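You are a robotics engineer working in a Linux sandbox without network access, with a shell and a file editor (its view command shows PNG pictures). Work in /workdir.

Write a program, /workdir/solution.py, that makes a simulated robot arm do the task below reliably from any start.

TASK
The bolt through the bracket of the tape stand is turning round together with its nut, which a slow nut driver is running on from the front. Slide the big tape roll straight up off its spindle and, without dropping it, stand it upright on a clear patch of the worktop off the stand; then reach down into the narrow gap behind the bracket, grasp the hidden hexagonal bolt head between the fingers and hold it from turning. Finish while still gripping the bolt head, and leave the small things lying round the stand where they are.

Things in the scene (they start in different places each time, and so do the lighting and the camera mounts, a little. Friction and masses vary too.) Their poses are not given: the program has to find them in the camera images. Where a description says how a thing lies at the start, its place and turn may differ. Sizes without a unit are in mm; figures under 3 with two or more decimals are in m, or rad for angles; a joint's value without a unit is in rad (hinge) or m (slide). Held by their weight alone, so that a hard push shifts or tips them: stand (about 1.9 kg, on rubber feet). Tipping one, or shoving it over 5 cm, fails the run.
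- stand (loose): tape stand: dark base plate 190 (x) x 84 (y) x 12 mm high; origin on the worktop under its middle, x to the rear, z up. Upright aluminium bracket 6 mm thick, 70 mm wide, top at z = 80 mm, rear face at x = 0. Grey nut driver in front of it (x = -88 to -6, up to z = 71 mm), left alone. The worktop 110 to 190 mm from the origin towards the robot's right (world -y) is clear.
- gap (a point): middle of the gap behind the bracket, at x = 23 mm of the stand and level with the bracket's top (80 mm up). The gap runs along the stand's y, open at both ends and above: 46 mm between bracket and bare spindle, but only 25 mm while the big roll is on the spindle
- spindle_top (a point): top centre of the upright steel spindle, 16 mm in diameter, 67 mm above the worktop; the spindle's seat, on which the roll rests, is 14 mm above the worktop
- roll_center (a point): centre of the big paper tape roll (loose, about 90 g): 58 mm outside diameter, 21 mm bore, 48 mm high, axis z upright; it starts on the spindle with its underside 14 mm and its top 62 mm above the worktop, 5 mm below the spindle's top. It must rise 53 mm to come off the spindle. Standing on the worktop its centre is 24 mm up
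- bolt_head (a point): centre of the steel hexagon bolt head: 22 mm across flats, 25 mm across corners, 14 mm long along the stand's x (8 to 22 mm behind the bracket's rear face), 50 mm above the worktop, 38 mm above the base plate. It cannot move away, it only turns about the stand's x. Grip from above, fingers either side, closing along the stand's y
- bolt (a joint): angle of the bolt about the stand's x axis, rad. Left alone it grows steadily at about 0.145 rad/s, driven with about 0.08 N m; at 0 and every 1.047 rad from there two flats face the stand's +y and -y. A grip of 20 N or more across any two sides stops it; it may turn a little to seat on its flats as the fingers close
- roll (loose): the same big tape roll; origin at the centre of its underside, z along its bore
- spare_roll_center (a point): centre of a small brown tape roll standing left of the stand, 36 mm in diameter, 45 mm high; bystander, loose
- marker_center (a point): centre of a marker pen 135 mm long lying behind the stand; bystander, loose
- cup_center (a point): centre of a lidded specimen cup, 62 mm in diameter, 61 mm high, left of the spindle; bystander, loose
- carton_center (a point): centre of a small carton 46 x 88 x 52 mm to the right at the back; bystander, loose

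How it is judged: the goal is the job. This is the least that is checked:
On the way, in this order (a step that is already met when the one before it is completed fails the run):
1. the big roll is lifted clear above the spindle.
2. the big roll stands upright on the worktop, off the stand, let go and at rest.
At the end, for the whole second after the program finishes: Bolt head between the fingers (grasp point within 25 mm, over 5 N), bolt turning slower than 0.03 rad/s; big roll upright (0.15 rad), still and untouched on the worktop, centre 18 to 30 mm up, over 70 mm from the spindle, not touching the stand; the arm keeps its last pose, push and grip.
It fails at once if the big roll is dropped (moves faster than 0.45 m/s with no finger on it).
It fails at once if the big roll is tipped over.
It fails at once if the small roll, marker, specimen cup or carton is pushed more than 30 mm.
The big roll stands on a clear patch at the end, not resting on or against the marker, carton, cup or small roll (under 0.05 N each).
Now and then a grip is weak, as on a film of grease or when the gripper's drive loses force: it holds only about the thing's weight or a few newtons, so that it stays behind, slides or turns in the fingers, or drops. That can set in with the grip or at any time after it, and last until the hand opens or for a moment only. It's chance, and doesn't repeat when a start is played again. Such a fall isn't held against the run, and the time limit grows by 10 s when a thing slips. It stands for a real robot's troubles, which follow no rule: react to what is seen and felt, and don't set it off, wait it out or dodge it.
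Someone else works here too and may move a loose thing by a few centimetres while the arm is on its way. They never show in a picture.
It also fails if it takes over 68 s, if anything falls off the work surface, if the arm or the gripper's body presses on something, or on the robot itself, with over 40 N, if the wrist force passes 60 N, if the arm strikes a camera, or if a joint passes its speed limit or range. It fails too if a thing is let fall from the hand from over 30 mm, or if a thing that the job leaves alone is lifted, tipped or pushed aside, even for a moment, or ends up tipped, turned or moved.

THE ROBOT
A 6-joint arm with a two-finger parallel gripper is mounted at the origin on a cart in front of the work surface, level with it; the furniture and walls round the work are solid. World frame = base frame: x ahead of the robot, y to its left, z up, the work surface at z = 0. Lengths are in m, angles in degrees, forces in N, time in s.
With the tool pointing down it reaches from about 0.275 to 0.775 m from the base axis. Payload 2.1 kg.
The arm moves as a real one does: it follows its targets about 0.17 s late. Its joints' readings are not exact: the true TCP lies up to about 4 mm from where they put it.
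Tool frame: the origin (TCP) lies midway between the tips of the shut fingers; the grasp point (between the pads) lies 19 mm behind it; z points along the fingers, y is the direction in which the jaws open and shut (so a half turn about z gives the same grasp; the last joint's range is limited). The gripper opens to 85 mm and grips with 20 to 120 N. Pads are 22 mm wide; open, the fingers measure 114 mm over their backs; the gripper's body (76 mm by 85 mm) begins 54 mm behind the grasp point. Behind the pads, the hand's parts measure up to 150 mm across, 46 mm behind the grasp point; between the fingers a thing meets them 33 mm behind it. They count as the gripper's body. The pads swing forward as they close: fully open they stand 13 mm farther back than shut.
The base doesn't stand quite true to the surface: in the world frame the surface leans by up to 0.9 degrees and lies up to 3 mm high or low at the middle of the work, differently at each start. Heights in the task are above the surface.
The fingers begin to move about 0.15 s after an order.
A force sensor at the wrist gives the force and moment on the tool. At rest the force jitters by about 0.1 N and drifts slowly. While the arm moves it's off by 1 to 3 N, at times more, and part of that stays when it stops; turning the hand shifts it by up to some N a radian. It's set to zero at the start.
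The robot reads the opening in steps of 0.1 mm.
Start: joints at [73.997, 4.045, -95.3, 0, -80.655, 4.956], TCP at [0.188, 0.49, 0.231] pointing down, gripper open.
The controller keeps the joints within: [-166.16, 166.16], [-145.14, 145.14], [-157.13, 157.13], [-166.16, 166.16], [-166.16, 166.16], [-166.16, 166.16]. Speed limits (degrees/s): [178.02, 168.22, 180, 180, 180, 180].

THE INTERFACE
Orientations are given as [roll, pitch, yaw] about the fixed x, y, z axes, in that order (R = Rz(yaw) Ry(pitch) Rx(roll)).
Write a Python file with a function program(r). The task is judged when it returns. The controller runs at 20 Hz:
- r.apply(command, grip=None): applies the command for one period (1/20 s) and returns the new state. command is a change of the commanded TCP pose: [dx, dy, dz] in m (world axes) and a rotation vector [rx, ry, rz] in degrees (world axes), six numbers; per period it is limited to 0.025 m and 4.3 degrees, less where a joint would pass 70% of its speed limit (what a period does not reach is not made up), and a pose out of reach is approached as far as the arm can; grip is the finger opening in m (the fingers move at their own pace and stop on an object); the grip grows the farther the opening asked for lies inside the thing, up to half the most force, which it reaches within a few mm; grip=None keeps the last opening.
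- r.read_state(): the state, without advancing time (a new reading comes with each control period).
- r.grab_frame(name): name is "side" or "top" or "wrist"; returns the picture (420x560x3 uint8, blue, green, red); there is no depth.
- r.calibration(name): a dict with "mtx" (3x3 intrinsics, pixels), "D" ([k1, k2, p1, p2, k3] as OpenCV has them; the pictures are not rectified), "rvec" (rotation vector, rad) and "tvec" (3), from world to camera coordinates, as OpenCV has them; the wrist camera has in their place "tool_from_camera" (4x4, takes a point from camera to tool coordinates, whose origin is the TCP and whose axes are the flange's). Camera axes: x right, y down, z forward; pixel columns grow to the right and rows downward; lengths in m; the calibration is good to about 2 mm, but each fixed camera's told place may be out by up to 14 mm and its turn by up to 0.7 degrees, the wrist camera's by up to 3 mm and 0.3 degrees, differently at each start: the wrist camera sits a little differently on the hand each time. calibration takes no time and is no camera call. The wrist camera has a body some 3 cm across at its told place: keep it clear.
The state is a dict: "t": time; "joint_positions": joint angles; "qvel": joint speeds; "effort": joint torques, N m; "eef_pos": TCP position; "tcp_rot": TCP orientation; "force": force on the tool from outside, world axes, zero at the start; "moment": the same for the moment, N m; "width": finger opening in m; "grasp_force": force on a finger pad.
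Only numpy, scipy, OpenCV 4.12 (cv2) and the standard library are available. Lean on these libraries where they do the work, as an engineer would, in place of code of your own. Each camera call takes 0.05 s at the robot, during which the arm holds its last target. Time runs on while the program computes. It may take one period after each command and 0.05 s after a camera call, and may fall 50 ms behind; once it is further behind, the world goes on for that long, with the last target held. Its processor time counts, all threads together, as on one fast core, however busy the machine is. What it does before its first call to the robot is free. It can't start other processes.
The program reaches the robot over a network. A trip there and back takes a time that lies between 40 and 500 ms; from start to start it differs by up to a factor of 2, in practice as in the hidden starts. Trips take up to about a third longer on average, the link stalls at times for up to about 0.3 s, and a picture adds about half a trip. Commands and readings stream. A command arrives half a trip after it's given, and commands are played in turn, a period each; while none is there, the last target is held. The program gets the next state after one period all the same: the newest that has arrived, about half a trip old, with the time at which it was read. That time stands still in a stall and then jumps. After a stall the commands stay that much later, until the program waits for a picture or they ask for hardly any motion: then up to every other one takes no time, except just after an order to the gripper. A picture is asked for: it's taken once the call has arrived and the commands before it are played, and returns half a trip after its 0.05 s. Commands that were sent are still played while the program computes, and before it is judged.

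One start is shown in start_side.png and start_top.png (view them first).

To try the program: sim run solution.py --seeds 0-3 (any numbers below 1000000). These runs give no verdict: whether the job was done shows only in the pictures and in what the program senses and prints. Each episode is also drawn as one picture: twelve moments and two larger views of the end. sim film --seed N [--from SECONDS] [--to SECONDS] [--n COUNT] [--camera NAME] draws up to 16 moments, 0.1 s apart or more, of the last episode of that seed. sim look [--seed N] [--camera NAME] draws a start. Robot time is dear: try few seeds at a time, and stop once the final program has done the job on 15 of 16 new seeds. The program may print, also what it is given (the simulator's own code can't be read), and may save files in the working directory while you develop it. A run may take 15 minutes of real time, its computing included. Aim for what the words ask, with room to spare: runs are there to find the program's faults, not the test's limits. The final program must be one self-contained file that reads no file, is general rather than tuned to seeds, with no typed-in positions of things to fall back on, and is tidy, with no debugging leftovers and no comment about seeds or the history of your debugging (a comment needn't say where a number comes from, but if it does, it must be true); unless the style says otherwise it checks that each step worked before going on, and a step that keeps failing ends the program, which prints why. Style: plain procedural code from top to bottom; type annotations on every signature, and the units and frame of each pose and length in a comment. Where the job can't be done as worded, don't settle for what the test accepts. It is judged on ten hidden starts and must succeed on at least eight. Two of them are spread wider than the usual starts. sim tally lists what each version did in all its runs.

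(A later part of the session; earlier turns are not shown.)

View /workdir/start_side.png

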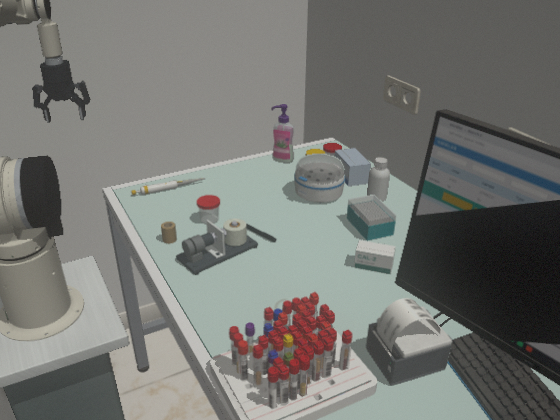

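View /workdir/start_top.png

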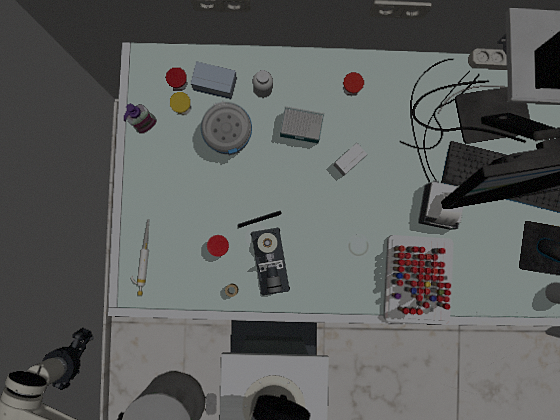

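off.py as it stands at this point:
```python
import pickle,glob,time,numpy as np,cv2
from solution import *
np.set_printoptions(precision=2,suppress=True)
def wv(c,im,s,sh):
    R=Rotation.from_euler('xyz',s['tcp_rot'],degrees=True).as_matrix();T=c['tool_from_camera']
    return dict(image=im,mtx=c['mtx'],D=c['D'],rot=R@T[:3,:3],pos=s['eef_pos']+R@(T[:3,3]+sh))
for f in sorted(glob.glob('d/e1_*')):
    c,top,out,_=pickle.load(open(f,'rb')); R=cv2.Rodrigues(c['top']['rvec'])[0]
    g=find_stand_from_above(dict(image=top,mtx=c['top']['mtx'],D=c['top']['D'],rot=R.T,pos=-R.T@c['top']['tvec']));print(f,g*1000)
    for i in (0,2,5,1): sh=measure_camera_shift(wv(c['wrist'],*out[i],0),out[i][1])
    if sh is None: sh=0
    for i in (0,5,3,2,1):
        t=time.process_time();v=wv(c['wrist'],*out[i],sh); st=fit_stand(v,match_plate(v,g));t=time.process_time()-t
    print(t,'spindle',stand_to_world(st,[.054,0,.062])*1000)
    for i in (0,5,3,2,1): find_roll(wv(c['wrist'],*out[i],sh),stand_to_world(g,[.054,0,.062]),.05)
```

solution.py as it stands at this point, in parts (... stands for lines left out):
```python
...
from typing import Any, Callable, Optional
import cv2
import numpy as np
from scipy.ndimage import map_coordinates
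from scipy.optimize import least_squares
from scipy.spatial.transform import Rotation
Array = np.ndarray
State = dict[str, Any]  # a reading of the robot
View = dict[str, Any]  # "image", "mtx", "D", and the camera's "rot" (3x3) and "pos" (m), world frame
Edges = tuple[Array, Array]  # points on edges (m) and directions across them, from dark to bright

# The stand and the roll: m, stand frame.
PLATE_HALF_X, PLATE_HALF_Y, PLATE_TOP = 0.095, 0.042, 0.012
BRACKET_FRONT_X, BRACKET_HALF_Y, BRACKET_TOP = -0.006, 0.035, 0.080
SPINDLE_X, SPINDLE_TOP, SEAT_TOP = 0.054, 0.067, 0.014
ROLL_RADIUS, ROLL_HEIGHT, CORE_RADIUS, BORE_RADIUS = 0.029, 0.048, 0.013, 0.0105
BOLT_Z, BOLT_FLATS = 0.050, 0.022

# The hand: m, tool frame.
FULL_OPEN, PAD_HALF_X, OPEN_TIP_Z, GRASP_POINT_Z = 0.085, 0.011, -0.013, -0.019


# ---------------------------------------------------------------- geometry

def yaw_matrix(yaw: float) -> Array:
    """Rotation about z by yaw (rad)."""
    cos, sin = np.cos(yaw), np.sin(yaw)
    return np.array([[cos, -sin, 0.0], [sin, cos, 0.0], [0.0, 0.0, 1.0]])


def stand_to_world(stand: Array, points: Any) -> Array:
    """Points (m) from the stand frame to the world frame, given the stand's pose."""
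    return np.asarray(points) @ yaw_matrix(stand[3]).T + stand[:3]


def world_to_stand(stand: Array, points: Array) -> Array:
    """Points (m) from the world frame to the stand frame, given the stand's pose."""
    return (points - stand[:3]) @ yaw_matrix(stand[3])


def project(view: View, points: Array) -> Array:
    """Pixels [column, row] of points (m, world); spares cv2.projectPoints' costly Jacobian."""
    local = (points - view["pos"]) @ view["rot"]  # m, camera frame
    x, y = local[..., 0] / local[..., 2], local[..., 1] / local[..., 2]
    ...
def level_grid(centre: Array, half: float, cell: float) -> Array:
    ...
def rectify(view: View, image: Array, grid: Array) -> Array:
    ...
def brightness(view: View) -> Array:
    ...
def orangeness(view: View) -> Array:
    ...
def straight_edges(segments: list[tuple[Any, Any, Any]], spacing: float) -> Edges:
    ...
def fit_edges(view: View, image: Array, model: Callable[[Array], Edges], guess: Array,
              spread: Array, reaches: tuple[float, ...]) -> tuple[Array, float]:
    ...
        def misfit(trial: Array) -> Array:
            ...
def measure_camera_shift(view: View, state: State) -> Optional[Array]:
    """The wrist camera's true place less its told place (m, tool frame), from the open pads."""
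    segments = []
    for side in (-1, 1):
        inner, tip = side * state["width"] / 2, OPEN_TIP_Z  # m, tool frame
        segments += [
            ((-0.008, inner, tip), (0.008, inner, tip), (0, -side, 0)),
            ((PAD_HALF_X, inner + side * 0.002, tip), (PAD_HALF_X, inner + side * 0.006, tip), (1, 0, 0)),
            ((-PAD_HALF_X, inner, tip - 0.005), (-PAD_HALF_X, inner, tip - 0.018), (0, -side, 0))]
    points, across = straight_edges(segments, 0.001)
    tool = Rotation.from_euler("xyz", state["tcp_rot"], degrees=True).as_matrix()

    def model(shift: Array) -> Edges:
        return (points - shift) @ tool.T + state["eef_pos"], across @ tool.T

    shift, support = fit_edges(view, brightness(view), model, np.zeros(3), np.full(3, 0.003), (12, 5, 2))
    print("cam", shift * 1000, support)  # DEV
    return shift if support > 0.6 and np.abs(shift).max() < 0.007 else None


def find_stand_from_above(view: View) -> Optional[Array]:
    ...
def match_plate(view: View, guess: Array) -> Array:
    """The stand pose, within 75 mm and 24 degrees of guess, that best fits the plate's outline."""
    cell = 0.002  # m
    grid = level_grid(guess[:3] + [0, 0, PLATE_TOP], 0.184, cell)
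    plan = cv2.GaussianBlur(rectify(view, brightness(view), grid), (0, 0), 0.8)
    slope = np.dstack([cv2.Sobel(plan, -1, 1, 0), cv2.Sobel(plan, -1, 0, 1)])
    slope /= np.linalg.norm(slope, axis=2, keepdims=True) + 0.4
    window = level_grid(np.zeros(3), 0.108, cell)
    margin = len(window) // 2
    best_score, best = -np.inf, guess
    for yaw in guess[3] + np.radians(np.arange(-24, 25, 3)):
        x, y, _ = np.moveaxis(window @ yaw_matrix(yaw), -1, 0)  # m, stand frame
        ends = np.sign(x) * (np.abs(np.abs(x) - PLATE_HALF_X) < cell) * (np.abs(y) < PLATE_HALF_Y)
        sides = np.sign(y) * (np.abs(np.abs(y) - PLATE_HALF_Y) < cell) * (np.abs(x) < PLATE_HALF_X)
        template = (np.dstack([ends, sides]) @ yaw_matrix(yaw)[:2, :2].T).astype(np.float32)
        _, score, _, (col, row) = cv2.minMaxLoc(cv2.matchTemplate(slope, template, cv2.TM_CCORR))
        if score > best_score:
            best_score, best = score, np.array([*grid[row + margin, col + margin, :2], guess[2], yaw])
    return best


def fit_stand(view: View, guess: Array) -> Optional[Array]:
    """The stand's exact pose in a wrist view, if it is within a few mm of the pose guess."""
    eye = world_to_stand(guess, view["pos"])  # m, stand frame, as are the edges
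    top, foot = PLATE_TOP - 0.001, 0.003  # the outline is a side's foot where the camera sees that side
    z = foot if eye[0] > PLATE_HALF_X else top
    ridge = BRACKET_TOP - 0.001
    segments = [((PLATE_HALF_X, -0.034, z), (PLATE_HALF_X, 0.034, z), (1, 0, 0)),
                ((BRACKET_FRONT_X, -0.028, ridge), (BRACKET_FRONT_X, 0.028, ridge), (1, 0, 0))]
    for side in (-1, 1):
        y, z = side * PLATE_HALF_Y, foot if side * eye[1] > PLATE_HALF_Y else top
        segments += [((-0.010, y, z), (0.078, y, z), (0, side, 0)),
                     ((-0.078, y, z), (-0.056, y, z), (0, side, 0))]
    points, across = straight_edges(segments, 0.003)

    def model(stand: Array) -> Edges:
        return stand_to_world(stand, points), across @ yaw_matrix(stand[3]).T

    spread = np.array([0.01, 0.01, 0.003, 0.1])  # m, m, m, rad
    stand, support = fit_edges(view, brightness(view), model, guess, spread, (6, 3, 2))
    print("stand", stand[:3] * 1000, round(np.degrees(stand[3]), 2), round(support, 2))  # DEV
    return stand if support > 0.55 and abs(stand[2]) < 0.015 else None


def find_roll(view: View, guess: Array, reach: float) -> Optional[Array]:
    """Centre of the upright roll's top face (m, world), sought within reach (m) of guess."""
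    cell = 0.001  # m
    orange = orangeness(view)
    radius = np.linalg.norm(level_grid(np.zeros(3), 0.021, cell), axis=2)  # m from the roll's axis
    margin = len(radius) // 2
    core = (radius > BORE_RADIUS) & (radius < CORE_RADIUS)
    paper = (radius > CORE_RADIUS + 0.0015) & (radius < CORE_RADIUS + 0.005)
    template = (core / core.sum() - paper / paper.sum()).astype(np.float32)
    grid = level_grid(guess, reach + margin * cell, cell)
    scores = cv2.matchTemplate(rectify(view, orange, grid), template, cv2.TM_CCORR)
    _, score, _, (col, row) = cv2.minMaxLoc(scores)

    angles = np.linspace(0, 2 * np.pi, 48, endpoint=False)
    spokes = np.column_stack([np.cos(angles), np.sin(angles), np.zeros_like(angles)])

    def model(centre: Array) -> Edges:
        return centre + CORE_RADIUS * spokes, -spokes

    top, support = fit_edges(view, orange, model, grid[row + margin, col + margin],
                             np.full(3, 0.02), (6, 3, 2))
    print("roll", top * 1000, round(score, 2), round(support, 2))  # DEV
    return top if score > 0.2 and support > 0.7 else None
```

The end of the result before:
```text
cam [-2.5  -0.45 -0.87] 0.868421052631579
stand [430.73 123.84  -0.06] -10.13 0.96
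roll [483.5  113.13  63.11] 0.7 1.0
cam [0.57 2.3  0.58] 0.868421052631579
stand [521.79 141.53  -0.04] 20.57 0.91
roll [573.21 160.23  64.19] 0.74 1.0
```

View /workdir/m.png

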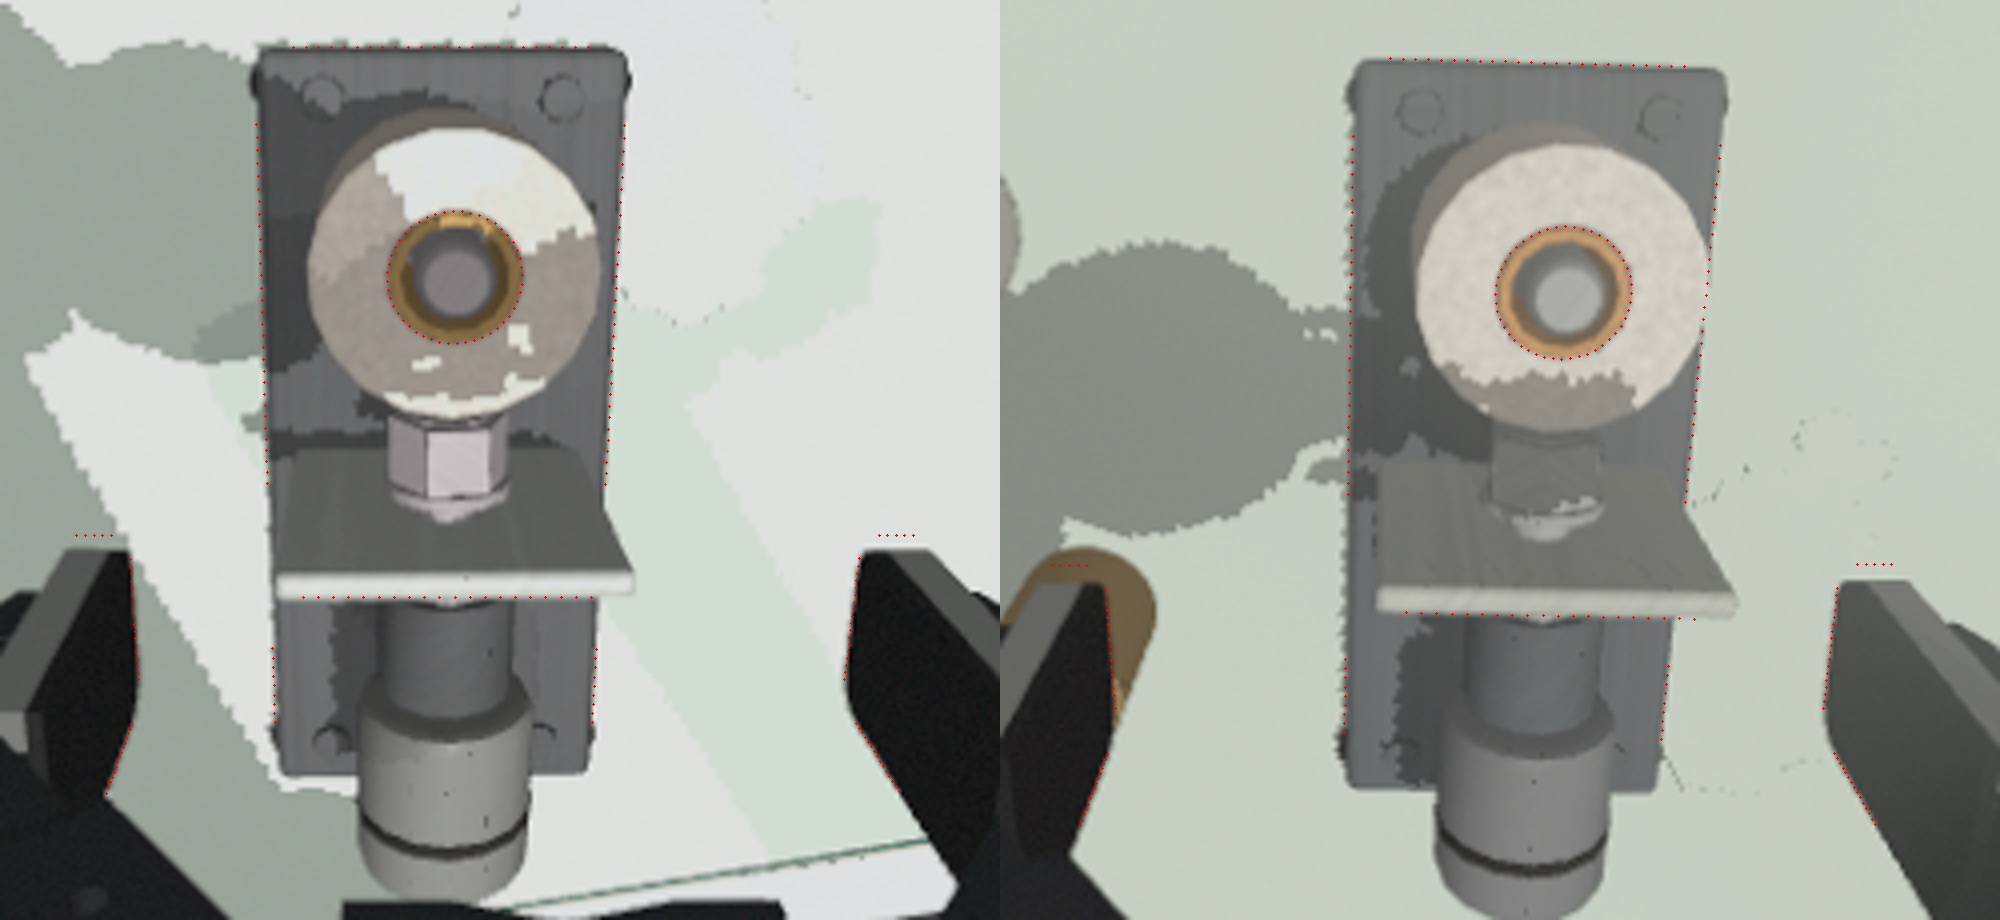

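```bash
cd /workdir; python3 - <<'E'
s=open('solution.py').read()
s=s.replace("""            ((PAD_HALF_X, inner + side * 0.002, tip), (PAD_HALF_X, inner + side * 0.006, tip), (1, 0, 0)),
""","""            ((corner, inner + side * 0.001, tip), (corner, inner + side * 0.006, tip), (1, 0, 0)),
""").replace("""from the open pads.\"\"\"
    segments = []
""","""from the open pads.\"\"\"
    corner = PAD_HALF_X - 0.0018  # m, tool frame: the pads' corners are rounded
    segments = []
""").replace("0.029, 0.048, 0.013, 0.0105","0.029, 0.048, 0.0131, 0.0105")
s=s.replace("""        template = (np.dstack([ends, sides]) @ yaw_matrix(yaw)[:2, :2].T).astype(np.float32)
""","""        weight = np.where(x > 0, 1.0, 0.4)[..., None]  # the hand may hide the front half
        template = (weight * np.dstack([ends, sides]) @ yaw_matrix(yaw)[:2, :2].T).astype(np.float32)
""")
s=s.replace("""-0.013, -0.019

""","""-0.013, -0.019

# The plan.
PERIOD = 0.05  # s
FAST, CARRY, CAREFUL = 0.20, 0.10, 0.045  # m/s, mean speeds of the TCP
TURN_RATE = 0.85  # rad/s, mean
LOOKOUT = (0.035, 0.0, 0.150)  # m, stand frame: TCP position from which the whole stand is seen
TRAVEL_Z = 0.105  # m, stand frame: TCP height at which the empty hand clears the stand
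ROLL_GRIP_DEPTH = 0.036  # m from the roll's top down to the TCP
SPINDLE_CLEARANCE = 0.015  # m between the spindle's top and the lifted roll
PATCH_OFFSET = (0.0, -0.150, 0.0)  # m, world axes, from the stand's origin to the clear strip's middle
PLACE_YAW = np.pi / 2  # rad, world: the hand is then no wider along y than the clear strip
BOLT_GRASP = (0.021, 0.0, BOLT_Z + 0.005)  # m, stand frame: keeps the finger links off the bracket
BOLT_OPENING = 0.046  # m between the pads on the way into the gap
SQUEEZE = 0.008  # m by which the opening asked for lies inside a thing
FIRM_GRIP = 20.0  # N on a pad
BUMP = 10.0  # N at the wrist: an unexpected contact

""",1)
s+='''

def choose_patch(overhead: View, stand: Array) -> Array:
    """Where to stand the roll (m, world): the clear strip's middle, or near it if things lie close."""
    cell = 0.003  # m
    middle = stand[:3] + PATCH_OFFSET
    grid = level_grid(middle, 0.105, cell)
    plan = rectify(overhead, overhead["image"], grid).astype(np.float32)
    odd = np.abs(plan / np.median(plan, axis=(0, 1)) - 1).max(axis=2) > 0.25
    things = cv2.morphologyEx(odd.astype(np.uint8), cv2.MORPH_OPEN, np.ones((2, 2), np.uint8))
    room = cv2.distanceTransform(1 - things, cv2.DIST_L2, 5) * cell  # m to the nearest thing
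    offset = np.abs(grid - middle)
    merit = np.minimum(room, 0.070) - 0.3 * np.linalg.norm(offset, axis=2)
    merit[(offset[..., 0] > 0.025) | (offset[..., 1] > 0.013)] = -np.inf
    return grid[np.unravel_index(merit.argmax(), merit.shape)]


# ---------------------------------------------------------------- arm, gripper and cameras
# "hand" is the commanded pose of the TCP; move() keeps it up to date.

def wait(r: Any, seconds: float, grip: Optional[float] = None) -> list[State]:
    """Holds the pose, optionally asking for an opening (m); returns the readings."""
    return [r.apply([0.0] * 6, grip) for _ in range(round(seconds / PERIOD))]


def move(r: Any, hand: Array, position: Any, yaw: float, speed: float,
         stop: Optional[Callable[[State], bool]] = None) -> bool:
    """Smooth straight move of the TCP to position (m, world) and yaw; False if stop cut it short."""
    change = np.array([*position, yaw]) - hand
    distance = np.linalg.norm(change[:3])
    seconds = max(distance / speed, abs(change[3]) / TURN_RATE, 2.5 * np.sqrt(distance), PERIOD)
    phase = np.linspace(0, 1, int(np.ceil(seconds / PERIOD)) + 1)
    for share in np.diff(phase * phase * (3 - 2 * phase)):
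        step = share * change
        state = r.apply([*step[:3], 0.0, 0.0, np.degrees(step[3])])
        hand += step
        if stop is not None and stop(state):
            return False
    return True


def settle(r: Any, hand: Array) -> State:
    """Waits, 1.5 s at most, until the readings show the arm at rest at its commanded pose."""
    for _ in range(round(1.5 / PERIOD)):
        state = wait(r, PERIOD)[0]
        if np.linalg.norm(state["eef_pos"] - hand[:3]) < 0.0015 and np.abs(state["qvel"]).max() < 0.5:
            break
    return state


def rise(r: Any, hand: Array, z: float) -> None:
    """Straight up to the TCP height z (m, world), unless already higher."""
    move(r, hand, [*hand[:2], max(z, hand[2])], hand[3], CARRY)


def descend(r: Any, hand: Array, position: Array) -> bool:
    """Lowers the TCP, which is at rest, to position (m, world); False if it bumps into something."""
    free = r.read_state()["force"]

    def bumped(state: State) -> bool:
        return bool(np.linalg.norm(state["force"] - free) > BUMP)

    if not move(r, hand, position, hand[3], CAREFUL, bumped):
        return False
    for _ in range(round(1.5 / PERIOD)):
        state = wait(r, PERIOD)[0]
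        if bumped(state):
            return False
        if np.linalg.norm(state["eef_pos"] - hand[:3]) < 0.0012:
            break
    return True


def open_to(r: Any, opening: float) -> None:
    """Sets the free fingers to an opening (m) and waits until they are there."""
    for _ in range(round(3.0 / PERIOD)):
        if abs(wait(r, PERIOD, opening)[0]["width"] - opening) < 0.003:
            return
    raise RuntimeError("the fingers do not reach the opening asked for")


def close_on(r: Any, size: float) -> bool:
    """Closes the fingers on a thing size (m) wide; True if they then hold it firmly."""
    states = wait(r, 0.2, size - SQUEEZE)
    for _ in range(round(1.8 / PERIOD)):
        states += wait(r, PERIOD)
        if all(state["grasp_force"] > FIRM_GRIP for state in states[-4:]):
            return bool(abs(states[-1]["width"] - size) < 0.005)
    return False


def look_from_above(r: Any) -> View:
    """A picture from the top camera."""
    camera = r.calibration("top")
    rot = Rotation.from_rotvec(camera["rvec"]).as_matrix().T
    return {"image": r.grab_frame("top"), "mtx": camera["mtx"], "D": camera["D"],
            "rot": rot, "pos": -rot @ camera["tvec"]}


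def look(r: Any, shift: Array) -> View:
    """A wrist picture with the arm at rest; shift corrects the camera's place (m, tool frame)."""
    wait(r, 0.3)
    for _ in range(3):
        image, state = r.grab_frame("wrist"), r.read_state()
        if np.abs(state["qvel"]).max() < 1.0:  # degrees/s
            break
    camera = r.calibration("wrist")
    mount = camera["tool_from_camera"]
    tool = Rotation.from_euler("xyz", state["tcp_rot"], degrees=True).as_matrix()
    return {"image": image, "mtx": camera["mtx"], "D": camera["D"], "rot": tool @ mount[:3, :3],
            "pos": state["eef_pos"] + tool @ (mount[:3, 3] + shift)}


# ---------------------------------------------------------------- steps of the job

def calibrate_camera(r: Any, hand: Array, stand: Array) -> tuple[Array, View]:
    """Goes over the stand; returns the wrist camera's shift (m, tool frame) and the view there."""
    for sideways in (0.0, -0.03, -0.06):  # m, stand frame: other backgrounds for the pads
        move(r, hand, stand_to_world(stand, np.add(LOOKOUT, (0, sideways, 0))), stand[3], FAST)
        view, state = look(r, np.zeros(3)), r.read_state()
        shift = measure_camera_shift(view, state)
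        if shift is not None:
            view["pos"] += Rotation.from_euler("xyz", state["tcp_rot"], degrees=True).apply(shift)
            return shift, view
    raise RuntimeError("the finger pads cannot be made out in the wrist pictures")


def survey_stand(r: Any, hand: Array, shift: Array, guess: Array,
                 view: Optional[View] = None) -> tuple[Array, View]:
    """The stand's pose and a view of it from the lookout; a view just taken there is tried first."""
    for higher in (0.0, 0.02, 0.05):  # m
        if view is None:
            rise(r, hand, guess[2] + TRAVEL_Z)
            move(r, hand, stand_to_world(guess, LOOKOUT) + [0, 0, higher], guess[3], FAST)
            view = look(r, shift)
        guess = match_plate(view, guess)
        stand = fit_stand(view, guess)
        if stand is not None:
            return stand, view
        view = None
    raise RuntimeError("the stand cannot be made out in the wrist pictures")


def free_yaw(stand: Array, top: Array) -> float:
    """Yaw (rad, world) that keeps the fingers off the stand round the roll at top (m, world)."""
    local = world_to_stand(stand, top)[:2]  # m, stand frame, as is all below
    if np.linalg.norm(local - [SPINDLE_X, 0]) < 0.008:
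        return stand[3]
    parts = np.vstack([np.linspace((-0.085, 0), (SPINDLE_X, 0), 15),
                       np.linspace((0, -BRACKET_HALF_Y), (0, BRACKET_HALF_Y), 8)])
    yaws = np.radians(np.arange(-60, 120, 10))
    jaws = 0.050 * np.column_stack([np.sin(yaws - stand[3]), -np.cos(yaws - stand[3])])
    fingers = local + np.stack([jaws, -jaws], axis=1)
    room = np.linalg.norm(fingers[:, :, None] - parts, axis=3).min(axis=(1, 2))
    return yaws[np.argmax(np.minimum(room, 0.055) - 0.003 * np.abs(yaws - PLACE_YAW))]


def grip_roll(r: Any, hand: Array, shift: Array, stand: Array, top: Array) -> str:
    """Grips the roll, last seen with its top at top (m, world). Returns what went wrong, or ""."""
    yaw = free_yaw(stand, top)
    if yaw != stand[3]:
        move(r, hand, [*top[:2], hand[2]], yaw, FAST)
    move(r, hand, top + [0, 0, 0.005], yaw, CARRY)  # the open fingertips are still above the roll
    close_up = find_roll(look(r, shift), top, 0.02)
    if close_up is None or np.linalg.norm(close_up[:2] - top[:2]) > 0.007:
        return "the roll is no longer where it was seen"
    if not descend(r, hand, close_up - [0, 0, ROLL_GRIP_DEPTH]):
        return "the hand bumped into something beside the roll"
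    return "" if close_on(r, 2 * ROLL_RADIUS) else "the grip on the roll is not firm"


def roll_lost(state: State) -> bool:
    """Whether the fingers have closed past the roll's diameter."""
    return state["width"] < 2 * ROLL_RADIUS - SQUEEZE + 0.002


def measure_hang(r: Any, hand: Array, shift: Array) -> Optional[float]:
    """How far (m) the held roll's underside is below the TCP; None if it is not in the hand."""
    top = find_roll(look(r, shift), hand[:3] + [0, 0, ROLL_GRIP_DEPTH - 0.008], 0.02)
    if top is None or roll_lost(r.read_state()):
        return None
    return hand[2] - top[2] + ROLL_HEIGHT


def touch_down(r: Any, hand: Array, floor: float) -> None:
    """Creeps down until the worktop carries the roll, to the TCP height floor (m, world) at most."""
    free = np.mean([state["force"][2] for state in wait(r, 0.15)])
    while hand[2] > floor:
        state = r.apply([0.0, 0.0, -0.00015, 0.0, 0.0, 0.0])
        hand[2] -= 0.00015
        if state["force"][2] - free > 2.5:
            print("touch", (state["eef_pos"][2] - floor) * 1000, (hand[2] - floor) * 1000)  # DEV
            # Commands still on their way press on: take them back.
            move(r, hand, [*hand[:2], state["eef_pos"][2]], hand[3], CAREFUL)
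            break
    wait(r, 0.2)


def carry_roll(r: Any, hand: Array, shift: Array, stand: Array, patch: Array) -> str:
    """Lifts the gripped roll and sets it on patch (m, world). Returns what went wrong, or ""."""
    local = world_to_stand(stand, hand[:3])  # m, stand frame
    beside = -(PLATE_HALF_Y + ROLL_RADIUS + 0.015)  # m, stand y: the roll is off the plate here
    clear_z = stand[2] + (SPINDLE_TOP if local[1] > beside else PLATE_TOP) + SPINDLE_CLEARANCE
    hang = ROLL_HEIGHT - ROLL_GRIP_DEPTH  # m
    for _ in range(3):
        if not move(r, hand, [*hand[:2], max(clear_z + hang, hand[2] + 0.005)], hand[3], CAREFUL, roll_lost):
            return "the roll slipped out during the lift"
        hang = measure_hang(r, hand, shift)
        if hang is None:
            return "the roll did not come up with the hand"
        if hand[2] - hang > clear_z - 0.004:
            break
    else:
        return "the roll keeps sliding in the fingers"

    held = move(r, hand, stand_to_world(stand, [local[0], min(local[1], beside), hand[2] - stand[2]]),
                hand[3], CARRY, roll_lost)
    held = held and move(r, hand, patch + [0, 0, hang + 0.016], PLACE_YAW, CARRY, roll_lost)
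    hang = measure_hang(r, hand, shift) if held else None
    if hang is None:
        return "the roll slipped out on the way to the worktop"
    move(r, hand, patch + [0, 0, hang + 0.006], PLACE_YAW, CAREFUL)
    settle(r, hand)
    touch_down(r, hand, patch[2] + hang - 0.007)
    return ""


def move_roll(r: Any, hand: Array, shift: Array, stand: Array, view: View, overhead: View) -> Array:
    """Moves the roll from the spindle to the worktop, starting at the lookout; returns the stand's pose."""
    for _ in range(4):
        patch = choose_patch(overhead, stand)
        top = find_roll(view, stand_to_world(stand, [SPINDLE_X, 0, SEAT_TOP + ROLL_HEIGHT]), 0.02)
        if top is None:
            top = find_roll(view, stand_to_world(stand, [0.03, -0.06, ROLL_HEIGHT]), 0.15)
        if top is None:
            raise RuntimeError("no upright roll is to be seen on or near the stand")
        fault = grip_roll(r, hand, shift, stand, top) or carry_roll(r, hand, shift, stand, patch)
        open_to(r, FULL_OPEN)
        rise(r, hand, stand[2] + TRAVEL_Z)
        if not fault:
            top = find_roll(look(r, shift), patch + [0, 0, ROLL_HEIGHT], 0.02)
            if top is not None and abs(top[2] - patch[2] - ROLL_HEIGHT) < 0.010:
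                return stand
            fault = "the roll is not standing where it was put"
        print(f"{r.read_state()['t']:.1f} s: {fault}; looking again.")
        stand, view = survey_stand(r, hand, shift, stand)
    raise RuntimeError(fault)


def reach_into_gap(r: Any, hand: Array, shift: Array, stand: Array) -> Array:
    """Puts the open fingers either side of the bolt head; returns the stand's pose."""
    tcp = np.add(BOLT_GRASP, (0, 0, GRASP_POINT_Z))  # m, stand frame
    for _ in range(3):
        stand, _ = survey_stand(r, hand, shift, stand)
        above = stand_to_world(stand, [tcp[0], 0, BRACKET_TOP + 0.010])  # m, world
        move(r, hand, above, stand[3], CARRY)
        close_up = fit_stand(look(r, shift), stand)
        if close_up is None or np.linalg.norm(close_up[:2] - stand[:2]) > 0.004:
            fault = "the stand is no longer where it was seen"
        else:
            wait(r, 0.4, BOLT_OPENING)
            if descend(r, hand, stand_to_world(close_up, tcp)):
                return close_up
            fault = "the hand bumped into something in the gap"
            rise(r, hand, stand[2] + TRAVEL_Z)
            open_to(r, FULL_OPEN)
        print(f"{r.read_state()['t']:.1f} s: {fault}; looking again.")
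    raise RuntimeError(fault)


def hold_bolt(r: Any, hand: Array) -> None:
    """Grips the bolt head."""
    print(close_on(r, BOLT_FLATS))
    wait(r, 4)


def program(r: Any) -> None:
    """The whole job; prints the reason if a step keeps failing."""
    start = r.read_state()
    hand = np.array([*start["eef_pos"], np.radians(start["tcp_rot"][2])])  # pose: m, rad, world
    try:
        for _ in range(3):
            overhead = look_from_above(r)
            stand = find_stand_from_above(overhead)  # pose: m, rad, world
            if stand is not None:
                break
        else:
            raise RuntimeError("the stand is not to be seen in the top picture")
        shift, view = calibrate_camera(r, hand, stand)
        stand, view = survey_stand(r, hand, shift, stand, view)
        stand = move_roll(r, hand, shift, stand, view, overhead)
        reach_into_gap(r, hand, shift, stand)
        hold_bolt(r, hand)
        print("Done: the roll stands on the worktop and the bolt head is held still.")
    except RuntimeError as reason:
        print(f"Stopped: {reason}.")
'''
s=s.replace('''        segments += [((-0.010, y, z), (0.078, y, z), (0, side, 0)),
                     ((-0.078, y, z), (-0.056, y, z), (0, side, 0))]
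''','''        segments.append(((-0.005, y, z), (0.078, y, z), (0, side, 0)))
        if eye[2] > 0.26:  # from lower down the bracket hides the plate's front
            segments.append(((-0.078, y, z), (-0.056, y, z), (0, side, 0)))
''')
open('solution.py','w').write(s)
E
cat > mk.py <<'E'
# builds dev.py = solution.py + a recorder
s=open('solution.py').read().replace("def program(r: Any)","def _program(r: Any)")
s+='''
import pickle,time
np.set_printoptions(precision=1,suppress=True)
class Rec:
    def __init__(s,r): s.r=r; s.log=[]; s.ims=[]
    def apply(s,c,grip=None):
        st=s.r.apply(c,grip); s.log.append((list(c),grip,st)); return st
    def read_state(s): return s.r.read_state()
    def calibration(s,n): return s.r.calibration(n)
    def grab_frame(s,n):
        im=s.r.grab_frame(n); s.ims.append((n,im,s.r.read_state())); return im
def program(r):
    q=Rec(r)
    try: _program(q)
    finally:
        f='d/r_%d.pkl'%(int(q.ims[0][1].sum())%100000); print(f); st=r.read_state(); print('end',st['t'],st['width'],st['grasp_force'])
        pickle.dump(({n:r.calibration(n) for n in('top','wrist')},q.log,q.ims),open(f,'wb'))
'''
open('dev.py','w').write(s)
E
cat > show.py <<'E'
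import sys,pickle,numpy as np,cv2
np.set_printoptions(precision=1,suppress=True,linewidth=200)
c,log,ims=pickle.load(open(sys.argv[1],'rb')); a,b,k=map(float,sys.argv[2:5])
for cmd,g,s in log[::int(k)]:
    if a<=s['t']<=b: print('%.2f'%s['t'],s['eef_pos']*1000,s['force'],'w%.1f g%.1f'%(s['width']*1000,s['grasp_force']),g or '')
im=[cv2.putText(i[1].copy(),'%.1f'%i[2]['t'],(5,20),0,.7,(0,0,255),2) for i in ims]; im+=[im[0]*0]*(-len(im)%3)
cv2.imwrite('m.png',cv2.resize(np.vstack([np.hstack(im[i:i+3]) for i in range(0,len(im),3)]),None,fx=.8,fy=.8,interpolation=cv2.INTER_AREA))
E
python3 off.py | grep cam; python3 mk.py; sim run dev.py --seeds 0; python3 show.py $(ls -t d/r_*|head -1) 5 70 4
```

View /workdir/m.png

```text
cam [-2.5  -0.43 -0.79] 1.0
cam [-2.49 -0.44 -0.8 ] 1.0
cam [-2.51 -0.38 -0.97] 0.9487179487179487
cam [-2.51 -0.44 -0.88] 1.0
cam [ 1.05 -0.7   1.14] 0.9743589743589743
cam [ 1.04 -0.69  1.17] 0.9615384615384616
cam [ 0.98 -0.67  1.22] 0.9871794871794872
cam [ 1.03 -0.69  1.17] 0.9615384615384616
cam [0.67 2.3  0.78] 0.9102564102564102
cam [0.74 2.27 0.69] 1.0
cam [0.6 2.3 0.8] 1.0
cam [0.66 2.3  0.68] 0.9487179487179487
seed 0: ran (32.37 s, 0.22 s of it while the program computed)
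  peaks (forces smoothed over 0.04 s; joint_speed as a share of its limit): {'wrist_N': 17.04, 'joint_speed': 0.44}
  printed:
    cam [ 1.1 -0.7  1.2] 0.9743589743589743
    stand [504.  -73.8   1.3] -22.17 0.95
    roll [554.  -94.9  62.1] 0.89 1.0
    roll [553.9 -95.7  64.1] 0.94 0.96
    roll [554.3 -95.8 131.6] 0.99 0.88
    roll [ 504.2 -222.9   65.7] 0.99 0.88
    touch 8.377777337041652 6.849999999999968
    roll [ 503.7 -224.5   48.1] 0.88 1.0
    stand [503.6 -73.4   1.2] -22.2 0.97
    stand [503.4 -74.1   1.9] -22.07 0.94
    True
    Done: the roll stands on the worktop and the bolt head is held still.
    d/r_76341.pkl
    end 30.8417 0.022196 58.048986196517944
seed 0 drawn, picture: /workdir/pics/film_5_0.png
1 run
5.20 [545.1 -89.8 114.4] [ 3.6 -6.6 -0.6] w85.4 g0.0 
5.40 [549.9 -92.7  87.1] [ 3.  -4.8 -1.3] w85.4 g0.0 
5.60 [552.7 -94.4  70.2] [ 3.3 -5.2 -0.2] w85.4 g0.0 
6.15 [553.9 -94.7  67.4] [ 3.6 -5.2 -0.1] w85.4 g0.0 
6.35 [554.1 -94.8  66.8] [ 3.5 -5.2  0.2] w85.4 g0.0 
6.55 [554.8 -95.   60.9] [ 2.8 -5.9 -0. ] w85.4 g0.0 
6.73 [554.1 -95.2  49.9] [ 3.4 -5.6  0.1] w85.4 g0.0 
6.95 [553.9 -95.4  36.8] [ 3.3 -5.4  0.4] w85.4 g0.0 
7.15 [553.8 -95.5  29.6] [ 3.6 -5.   0.4] w85.4 g0.0 
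7.35 [554.1 -95.6  28.7] [ 3.8 -5.2  0.1] w85.4 g0.0 0.05
7.55 [554.1 -95.6  28.5] [ 3.8 -5.2  0. ] w85.4 g0.0 
7.74 [554.  -95.6  28.4] [ 3.8 -5.1 -0. ] w62.7 g0.0 
7.95 [554.1 -95.6  28.8] [-0.3 -3.5 16.3] w56.5 g60.0 
8.15 [554.1 -95.6  28.8] [-0.4 -3.4 16.4] w56.5 g60.1 
8.35 [554.1 -95.6  28.9] [ 1.3 -4.1 10.6] w56.4 g61.3 
8.55 [552.9 -95.5  31.3] [ 3.7 -5.4 -1.4] w56.3 g63.6 
8.75 [553.6 -95.6  41.3] [ 4.3 -5.1 -1. ] w56.3 g63.6 
8.95 [553.9 -95.6  53.6] [ 2.3 -6.1 -1.4] w56.3 g63.6 
9.15 [554.  -95.6  66.9] [ 4.  -5.3 -0.8] w56.3 g63.6 
9.34 [554.1 -95.6  78.8] [ 4.1 -5.1 -1. ] w56.3 g63.6 
9.55 [554.1 -95.6  89.1] [ 3.8 -5.5 -1.3] w56.3 g63.6 
9.74 [554.1 -95.6  94.3] [ 3.5 -5.7 -0.9] w56.3 g63.6 
10.31 [553.9 -95.6  95.5] [ 3.6 -5.8 -0.9] w56.3 g63.6 
10.51 [553.7 -97.4  96. ] [ 3.9 -5.3 -0.6] w56.3 g63.6 
10.71 [ 547.7 -111.1   95.8] [ 4.  -5.6 -0. ] w56.3 g63.6 
10.90 [ 538.1 -135.1   95.8] [ 4.4 -5.9 -1.3] w56.3 g63.6 
11.09 [ 528.4 -158.7   95.7] [ 3.6 -6.7 -1.2] w56.3 g63.6 
11.30 [ 522.9 -172.    95.6] [ 2.9 -6.  -0.7] w56.3 g63.6 
11.51 [ 522.2 -174.2   94.8] [ 3.7 -5.  -1.6] w56.3 g63.6 
11.71 [ 521.3 -176.9   91.6] [ 3.7 -4.9 -0.5] w56.3 g63.6 
11.90 [ 519.9 -180.8   86.4] [ 4.4 -4.4 -0.8] w56.3 g63.6 
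12.11 [ 518.  -186.2   79.3] [ 3.8 -3.1 -0.6] w56.3 g63.6 
12.31 [ 515.9 -192.1   71.4] [ 3.4 -2.  -0.8] w56.3 g63.6 
12.51 [ 513.6 -198.4   63.1] [ 1.9  0.4 -1.4] w56.3 g63.6 
12.69 [ 511.5 -204.1   55.4] [ 1.  -0.8 -0.9] w56.3 g63.6 
12.90 [ 509.3 -210.3   47.2] [ 0.2 -0.  -1.4] w56.3 g63.6 
13.09 [ 507.5 -215.3   40.6] [ 0.1  0.6 -0.9] w56.3 g63.6 
13.31 [ 505.8 -219.7   34.7] [-1.1 -0.  -1.1] w56.3 g63.6 
13.51 [ 504.9 -222.3   31.3] [-1.9  0.8 -0.8] w56.3 g63.6 
14.06 [ 504.1 -223.5   29.4] [-1.8  0.4 -0.7] w56.3 g63.7 
14.26 [ 504.1 -223.6   29.3] [-1.8  0.2 -0.8] w56.3 g63.7 
14.46 [ 504.3 -223.6   25.1] [-1.7 -0.1 -0.8] w56.3 g63.6 
14.66 [ 503.6 -223.4   19.1] [-2.   0.  -1.2] w56.3 g63.6 
14.86 [ 504.  -223.5   19. ] [-1.9  0.1 -1. ] w56.3 g63.6 
15.06 [ 504.1 -223.6   19. ] [-1.8  0.3 -1. ] w56.3 g63.6 
15.26 [ 504.1 -223.6   19. ] [-1.9  0.  -0.9] w56.3 g63.6 
15.46 [ 504.1 -223.6   18.6] [-1.7  0.2 -0.8] w56.3 g63.6 
15.65 [ 504.  -223.6   17.9] [-1.5 -0.2 -1. ] w56.3 g63.6 
15.84 [ 504.  -223.6   17.3] [-1.6  0.2 -1. ] w56.3 g63.6 
16.06 [ 504.  -223.6   16.6] [-1.6  0.2 -0.8] w56.3 g63.6 
16.23 [ 504.  -223.6   16.1] [-1.8  0.3 -0.9] w56.3 g63.6 
16.40 [ 504.  -223.6   15.6] [-2.2  0.1 -0.7] w56.3 g63.6 
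16.65 [ 504.  -223.6   14.9] [-1.8  0.3 -0.8] w56.3 g63.6 
16.86 [ 504.  -223.6   14.3] [-1.7  0.2 -0.8] w56.3 g63.6 
17.04 [ 504.  -223.7   14. ] [-3.8  0.6  5.9] w56.3 g64.1 
17.25 [ 504.  -223.7   13.9] [-5.9  1.9 13. ] w56.4 g64.7 
17.45 [ 504.  -223.7   13.9] [-5.   1.6 10.8] w56.4 g64.5 0.085
17.66 [ 504.  -223.7   13.9] [-2.8  0.4 -0.8] w58.8 g0.0 0.085
17.86 [ 504.  -223.7   13.9] [-1.8  0.3  0.1] w84.6 g0.0 0.085
18.06 [ 503.9 -223.7   13.9] [-1.8  0.2 -0. ] w84.9 g0.0 
18.24 [ 503.7 -223.6   14.6] [-2.3 -0.3 -0.6] w84.9 g0.0 
18.44 [ 503.2 -223.4   25.5] [-2.6  0.6  0. ] w84.9 g0.0 
18.66 [ 504.2 -223.8   52.6] [-1.5  0.2 -0.7] w84.9 g0.0 
18.86 [ 504.5 -223.8   80.2] [-1.6  1.2 -0.2] w84.9 g0.0 
19.05 [ 504.5 -223.8   99.6] [-1.8 -0.3  0.3] w84.9 g0.0 
19.63 [ 503.9 -223.6  106.4] [-1.7  0.6 -0.1] w84.9 g0.0 
19.83 [ 504.  -223.6  106.5] [-1.8  0.4 -0.2] w84.9 g0.0 
20.04 [ 504.7 -221.9  107.4] [-2.1  0.  -0.1] w84.9 g0.0 
20.24 [ 506.6 -215.8  109.9] [-1.9 -0.3 -0.3] w84.9 g0.0 
20.44 [ 509.  -205.8  113.2] [-0.7  0.7  0.5] w84.9 g0.0 
20.64 [ 512.2 -192.3  117.6] [ 0.7 -0.8 -0.7] w84.9 g0.0 
20.84 [ 516.  -176.4  122.9] [ 1.  -0.4  0.2] w84.9 g0.0 
21.03 [ 519.6 -160.   128. ] [ 1.4 -1.  -0.3] w84.9 g0.0 
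21.23 [ 523.2 -142.6  133.2] [ 4.4 -2.5 -0.2] w84.9 g0.0 
21.44 [ 527.3 -125.4  138.9] [ 2.5 -2.8  0.4] w84.9 g0.0 
21.63 [ 530.7 -111.2  143.5] [ 3.8 -3.3 -0.3] w84.9 g0.0 
21.84 [533.6 -98.7 147.6] [ 4.6 -4.2  0.6] w84.9 g0.0 
22.04 [535.5 -90.6 150.3] [ 3.5 -4.9  0.5] w84.9 g0.0 
22.72 [536.4 -86.9 151.6] [ 3.6 -5.3 -0.1] w84.9 g0.0 
22.94 [536.5 -86.8 151.6] [ 3.6 -5.2 -0.1] w84.9 g0.0 
23.14 [536.3 -86.5 148.1] [ 3.6 -5.1  0.8] w84.9 g0.0 
23.35 [530.9 -84.4 125.8] [ 3.8 -4.9  0.2] w84.9 g0.0 
23.54 [525.3 -82.2 102.4] [ 4.2 -4.8 -0.6] w84.9 g0.0 
24.06 [523.3 -81.3  91.8] [ 3.5 -5.4 -0.2] w84.9 g0.0 0.046
24.32 [523.2 -81.2  91.5] [ 3.6 -5.4 -0. ] w84.9 g0.0 0.046
24.51 [523.2 -81.2  91.5] [ 3.7 -5.6  0. ] w84.9 g0.0 
24.70 [523.2 -81.2  91.5] [ 3.6 -5.5 -0.1] w64.6 g0.0 
24.88 [523.2 -81.2  91.5] [ 3.7 -5.4  0.1] w46.0 g0.0 
25.11 [523.3 -81.2  88.5] [ 3.6 -5.3 -0.3] w46.0 g0.0 
25.31 [523.1 -81.2  79.6] [ 3.4 -5.4  0.5] w46.0 g0.0 
25.51 [523.  -81.2  67.4] [ 3.9 -6.   0.2] w46.0 g0.0 
25.71 [522.9 -81.4  54.7] [ 3.  -5.2  0.4] w46.0 g0.0 
25.91 [522.8 -81.7  44.2] [ 3.7 -5.2  0.2] w46.0 g0.0 
26.10 [522.8 -81.8  39.1] [ 3.7 -5.4  0.6] w46.0 g0.0 
26.31 [523.  -81.9  38.5] [ 3.6 -5.5  0. ] w46.0 g0.0 0.013999999999999999
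26.48 [523.  -81.9  38.3] [ 3.5 -5.5  0.2] w46.0 g0.0 
26.70 [522.7 -82.7  38.4] [ 0.3 -7.8 14.9] w22.2 g58.1 
26.89 [522.7 -82.7  38.4] [ 0.4 -7.9 14.8] w22.2 g58.0 
26.92 [522.7 -82.7  38.4] [ 0.4 -8.  14.8] w22.2 g58.0 
27.30 [522.7 -82.7  38.4] [ 0.4 -8.  14.8] w22.2 g58.0 
27.50 [522.7 -82.7  38.4] [ 0.4 -7.9 14.8] w22.2 g58.0 
27.69 [522.7 -82.7  38.4] [ 0.4 -8.  14.8] w22.2 g58.0 
27.89 [522.7 -82.7  38.4] [ 0.4 -8.  14.8] w22.2 g58.0 
28.11 [522.7 -82.7  38.4] [ 0.4 -8.  14.7] w22.2 g58.0 
28.30 [522.7 -82.7  38.4] [ 0.4 -7.9 14.8] w22.2 g58.0 
28.42 [522.7 -82.7  38.4] [ 0.3 -7.9 14.9] w22.2 g58.0 
28.71 [522.7 -82.7  38.4] [ 0.4 -8.  14.7] w22.2 g58.0 
28.89 [522.7 -82.7  38.4] [ 0.5 -8.  14.9] w22.2 g58.0 
29.11 [522.7 -82.7  38.4] [ 0.3 -8.  14.9] w22.2 g58.0 
29.31 [522.7 -82.7  38.4] [ 0.4 -7.9 14.9] w22.2 g58.0 
29.51 [522.7 -82.7  38.4] [ 0.3 -7.9 14.8] w22.2 g58.0 
29.71 [522.7 -82.7  38.4] [ 0.4 -7.9 14.9] w22.2 g58.0 
29.90 [522.7 -82.7  38.4] [ 0.4 -7.9 14.8] w22.2 g58.0 
30.10 [522.7 -82.7  38.4] [ 0.4 -8.  14.9] w22.2 g58.0 
30.15 [522.7 -82.7  38.4] [ 0.3 -8.  14.9] w22.2 g58.0 
30.49 [522.7 -82.7  38.4] [ 0.4 -7.9 14.9] w22.2 g58.0 
30.69 [522.7 -82.7  38.4] [ 0.4 -8.1 14.8] w22.2 g58.0
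```

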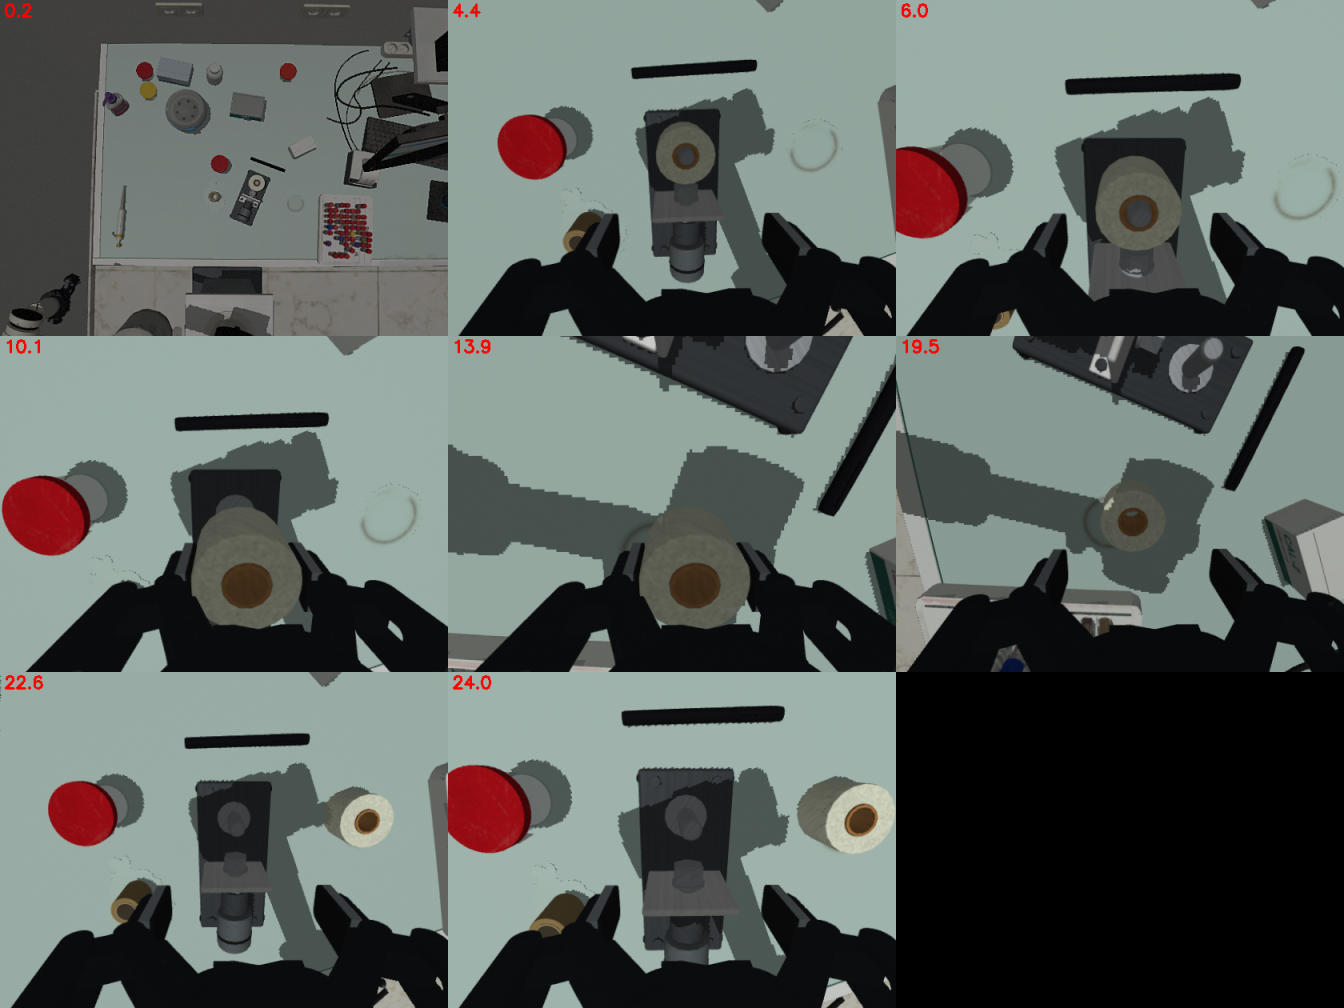

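```bash
cd /workdir; python3 - <<'E'
s=open('solution.py').read()
def between(a,b,new):
    global s
    i=s.index(a); j=s.index(b,i); s=s[:i]+new+s[j:]
def rep(a,b):
    global s
    assert a in s,a
    s=s.replace(a,b)
rep("ROLL_GRIP_DEPTH = 0.036","ROLL_GRIP_DEPTH = 0.034")
rep("score > 0.2 and support > 0.7","score > 0.3 and support > 0.6")
between("def close_on","def look_from_above",'''def close_on(r: Any, size: float) -> bool:
    """Closes the fingers gently on a thing size (m) wide; True if they then hold it firmly."""
    states = wait(r, 0.2, size + SQUEEZE)
    for opening in np.linspace(size + SQUEEZE, size - SQUEEZE, 12):  # m
        states += wait(r, PERIOD, opening)
    for _ in range(round(1.6 / PERIOD)):
        states += wait(r, PERIOD)
        if all(state["grasp_force"] > FIRM_GRIP for state in states[-4:]):
            return bool(abs(states[-1]["width"] - size) < 0.005)
    return False


''')
between("def touch_down","def carry_roll",'''def touch_down(r: Any, hand: Array, floor: float) -> None:
    """Creeps down until the worktop carries the roll, to the TCP height floor (m, world) at most."""
    step, most_lead = 0.0002, 0.0014  # m: per period, and ahead of the delayed readings
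    settle(r, hand)
    states = wait(r, 0.2)
    free = np.mean([state["force"][2] for state in states])
    state = states[-1]
    for _ in range(round(8.0 / PERIOD)):
        if state["force"][2] - free > 2.5 or hand[2] <= floor:
            break
        down = step if state["eef_pos"][2] - hand[2] < most_lead else 0.0
        state = r.apply([0.0, 0.0, -down, 0.0, 0.0, 0.0])
        hand[2] -= down
    print("touch", round((state["eef_pos"][2] - floor) * 1000, 1), state["t"])  # DEV
    move(r, hand, [*hand[:2], state["eef_pos"][2]], hand[3], CAREFUL)  # takes the lead back


''')
between("def hold_bolt","def program",'''def hold_bolt(r: Any, hand: Array) -> None:
    """Grips the bolt head, again if need be, until it sits still between the pads on its flats."""
    for _ in range(5):
        free = r.read_state()["force"]
        fault = "the grip on the bolt head is not firm"
        if close_on(r, BOLT_FLATS):
            strain = wait(r, 0.5)[-1]["force"] - free  # N, world: the hand gives way to it
            move(r, hand, hand[:3] + np.clip(strain / ARM_STIFFNESS, -0.001, 0.001), hand[3], CAREFUL)
            # A hexagon cannot turn between the pads without changing their opening.
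            states = wait(r, 1.5)
            widths = np.array([state["width"] for state in states])  # m
            if min(state["grasp_force"] for state in states) > FIRM_GRIP:
                if np.ptp(widths) < 0.0003 and abs(widths[-1] - BOLT_FLATS) < 0.001:
                    return
                fault = "the bolt head has not seated on its flats"
        print(f"{r.read_state()['t']:.1f} s: {fault}; gripping again.")
        open_to(r, BOLT_FLATS + 2 * SQUEEZE)
        wait(r, 1.0)  # the driver turns the head on towards its next flats
    raise RuntimeError(fault)


''')
rep("BUMP = 10.0","ARM_STIFFNESS = 15000.0  # N/m at the TCP, roughly\nBUMP = 10.0")
rep('''stand: Array) -> Array:
    """Puts the open fingers either side of the bolt head; returns the stand's pose."""''','''stand: Array) -> None:
    """Finds the stand afresh and puts the open fingers either side of the bolt head."""''')
rep("                return close_up\n","                return\n")
open('solution.py','w').write(s)
E
python3 mk.py; sim run dev.py --seeds 1-4
```

```text
seed 1: ran (33.79 s, 0.28 s of it while the program computed)
  peaks (forces smoothed over 0.04 s; joint_speed as a share of its limit): {'wrist_N': 18.0, 'joint_speed': 0.47}
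  printed:
    cam [0.7 2.3 0.7] 0.9487179487179487
    stand [522.2 141.5  -0.1] 20.53 0.91
    roll [573.2 159.6  61.7] 0.7 1.0
    roll [574.1 159.6  64.1] 0.71 0.98
    9.2 s: the roll slipped out during the lift; looking again.
    stand [521.4 141.   -0.8] 20.54 0.97
    roll [574.1 160.   63.3] 0.71 1.0
    roll [574.9 159.9  63.5] 0.7 1.0
    roll [575.3 160.3 129.6] 0.75 0.88
    roll [521.5  -8.2  63.3] 0.75 0.9
    touch 11.0 21.5417
    roll [521.7  -9.3  50.8] 0.73 1.0
    stand [521.9 141.4  -0.9] 20.47 0.97
    stand [521.8 140.8  -0.3] 20.56 0.98
    Done: the roll stands on the worktop and the bolt head is held still.
    d/r_45531.pkl
    end 32.3083 0.021452000000000002 58.373634181916714
seed 2: ran (30.93 s, 0.19 s of it while the program computed)
  peaks (forces smoothed over 0.04 s; joint_speed as a share of its limit): {'wrist_N': 17.81, 'joint_speed': 0.44}
  printed:
    cam [ 1.8 -0.1  0.1] 0.9743589743589743
    stand [520.4  -3.3  -0.7] -18.97 0.93
    roll [570.6 -21.4  59.1] 0.87 1.0
    roll [570.9 -21.6  61.3] 0.97 1.0
    roll [571.3 -21.5 129.4] 1.0 0.98
    roll [ 520.6 -152.6   63.8] 1.0 0.94
    touch 7.4 17.7417
    roll [ 519.9 -153.8   44.9] 0.86 1.0
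    stand [520.   -3.1  -0.9] -18.96 0.93
    stand [519.8  -3.6  -0.5] -18.7 0.9
    Done: the roll stands on the worktop and the bolt head is held still.
    d/r_99315.pkl
    end 29.4167 0.021204 58.71124919503927
seed 3: ran (29.36 s, 0.21 s of it while the program computed)
  peaks (forces smoothed over 0.04 s; joint_speed as a share of its limit): {'wrist_N': 17.45, 'joint_speed': 0.45}
  printed:
    cam [-0.7  0.2  1.7] 1.0
    stand [522.1  61.1  -4.1] 3.66 0.84
    roll [573.9  63.7  55.2] 0.85 1.0
    roll [574.2  63.2  58.7] 0.95 1.0
    roll [574.3  63.2 126.1] 0.99 0.94
    roll [522.4 -88.3  60.2] 1.0 0.96
    touch 8.4 16.6167
    roll [521.7 -88.9  41.9] 0.86 1.0
    stand [521.6  61.6  -2.2] 3.37 0.93
    stand [521.7  60.3  -1.2] 3.94 0.68
    Done: the roll stands on the worktop and the bolt head is held still.
    d/r_63554.pkl
    end 27.85 0.021948000000000002 58.81288066506386
seed 4: ran (29.93 s, 0.2 s of it while the program computed)
  peaks (forces smoothed over 0.04 s; joint_speed as a share of its limit): {'wrist_N': 17.72, 'joint_speed': 0.44}
  printed:
    cam [-1.   0.2 -2.1] 1.0
    stand [531.3  -4.3   2.3] -19.23 0.97
    roll [582.1 -22.5  62. ] 0.83 1.0
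    roll [582.2 -22.9  65.1] 0.82 1.0
    roll [582.7 -22.9 132.5] 0.86 0.88
    roll [ 531.4 -153.7   66.5] 0.86 0.9
    touch 9.5 16.75
    roll [ 531.9 -155.3   49.2] 0.75 1.0
    stand [530.9  -3.8   2.3] -19.23 0.98
    stand [530.7  -4.2   2.8] -19.26 0.99
    Done: the roll stands on the worktop and the bolt head is held still.
    d/r_30607.pkl
    end 28.4167 0.021452000000000002 58.81415896117687
seed 1 drawn, picture: /workdir/pics/film_9_1.png
seed 2 drawn, picture: /workdir/pics/film_9_2.png
seed 3 drawn, picture: /workdir/pics/film_9_3.png
seed 4 drawn, picture: /workdir/pics/film_9_4.png
4 run
```

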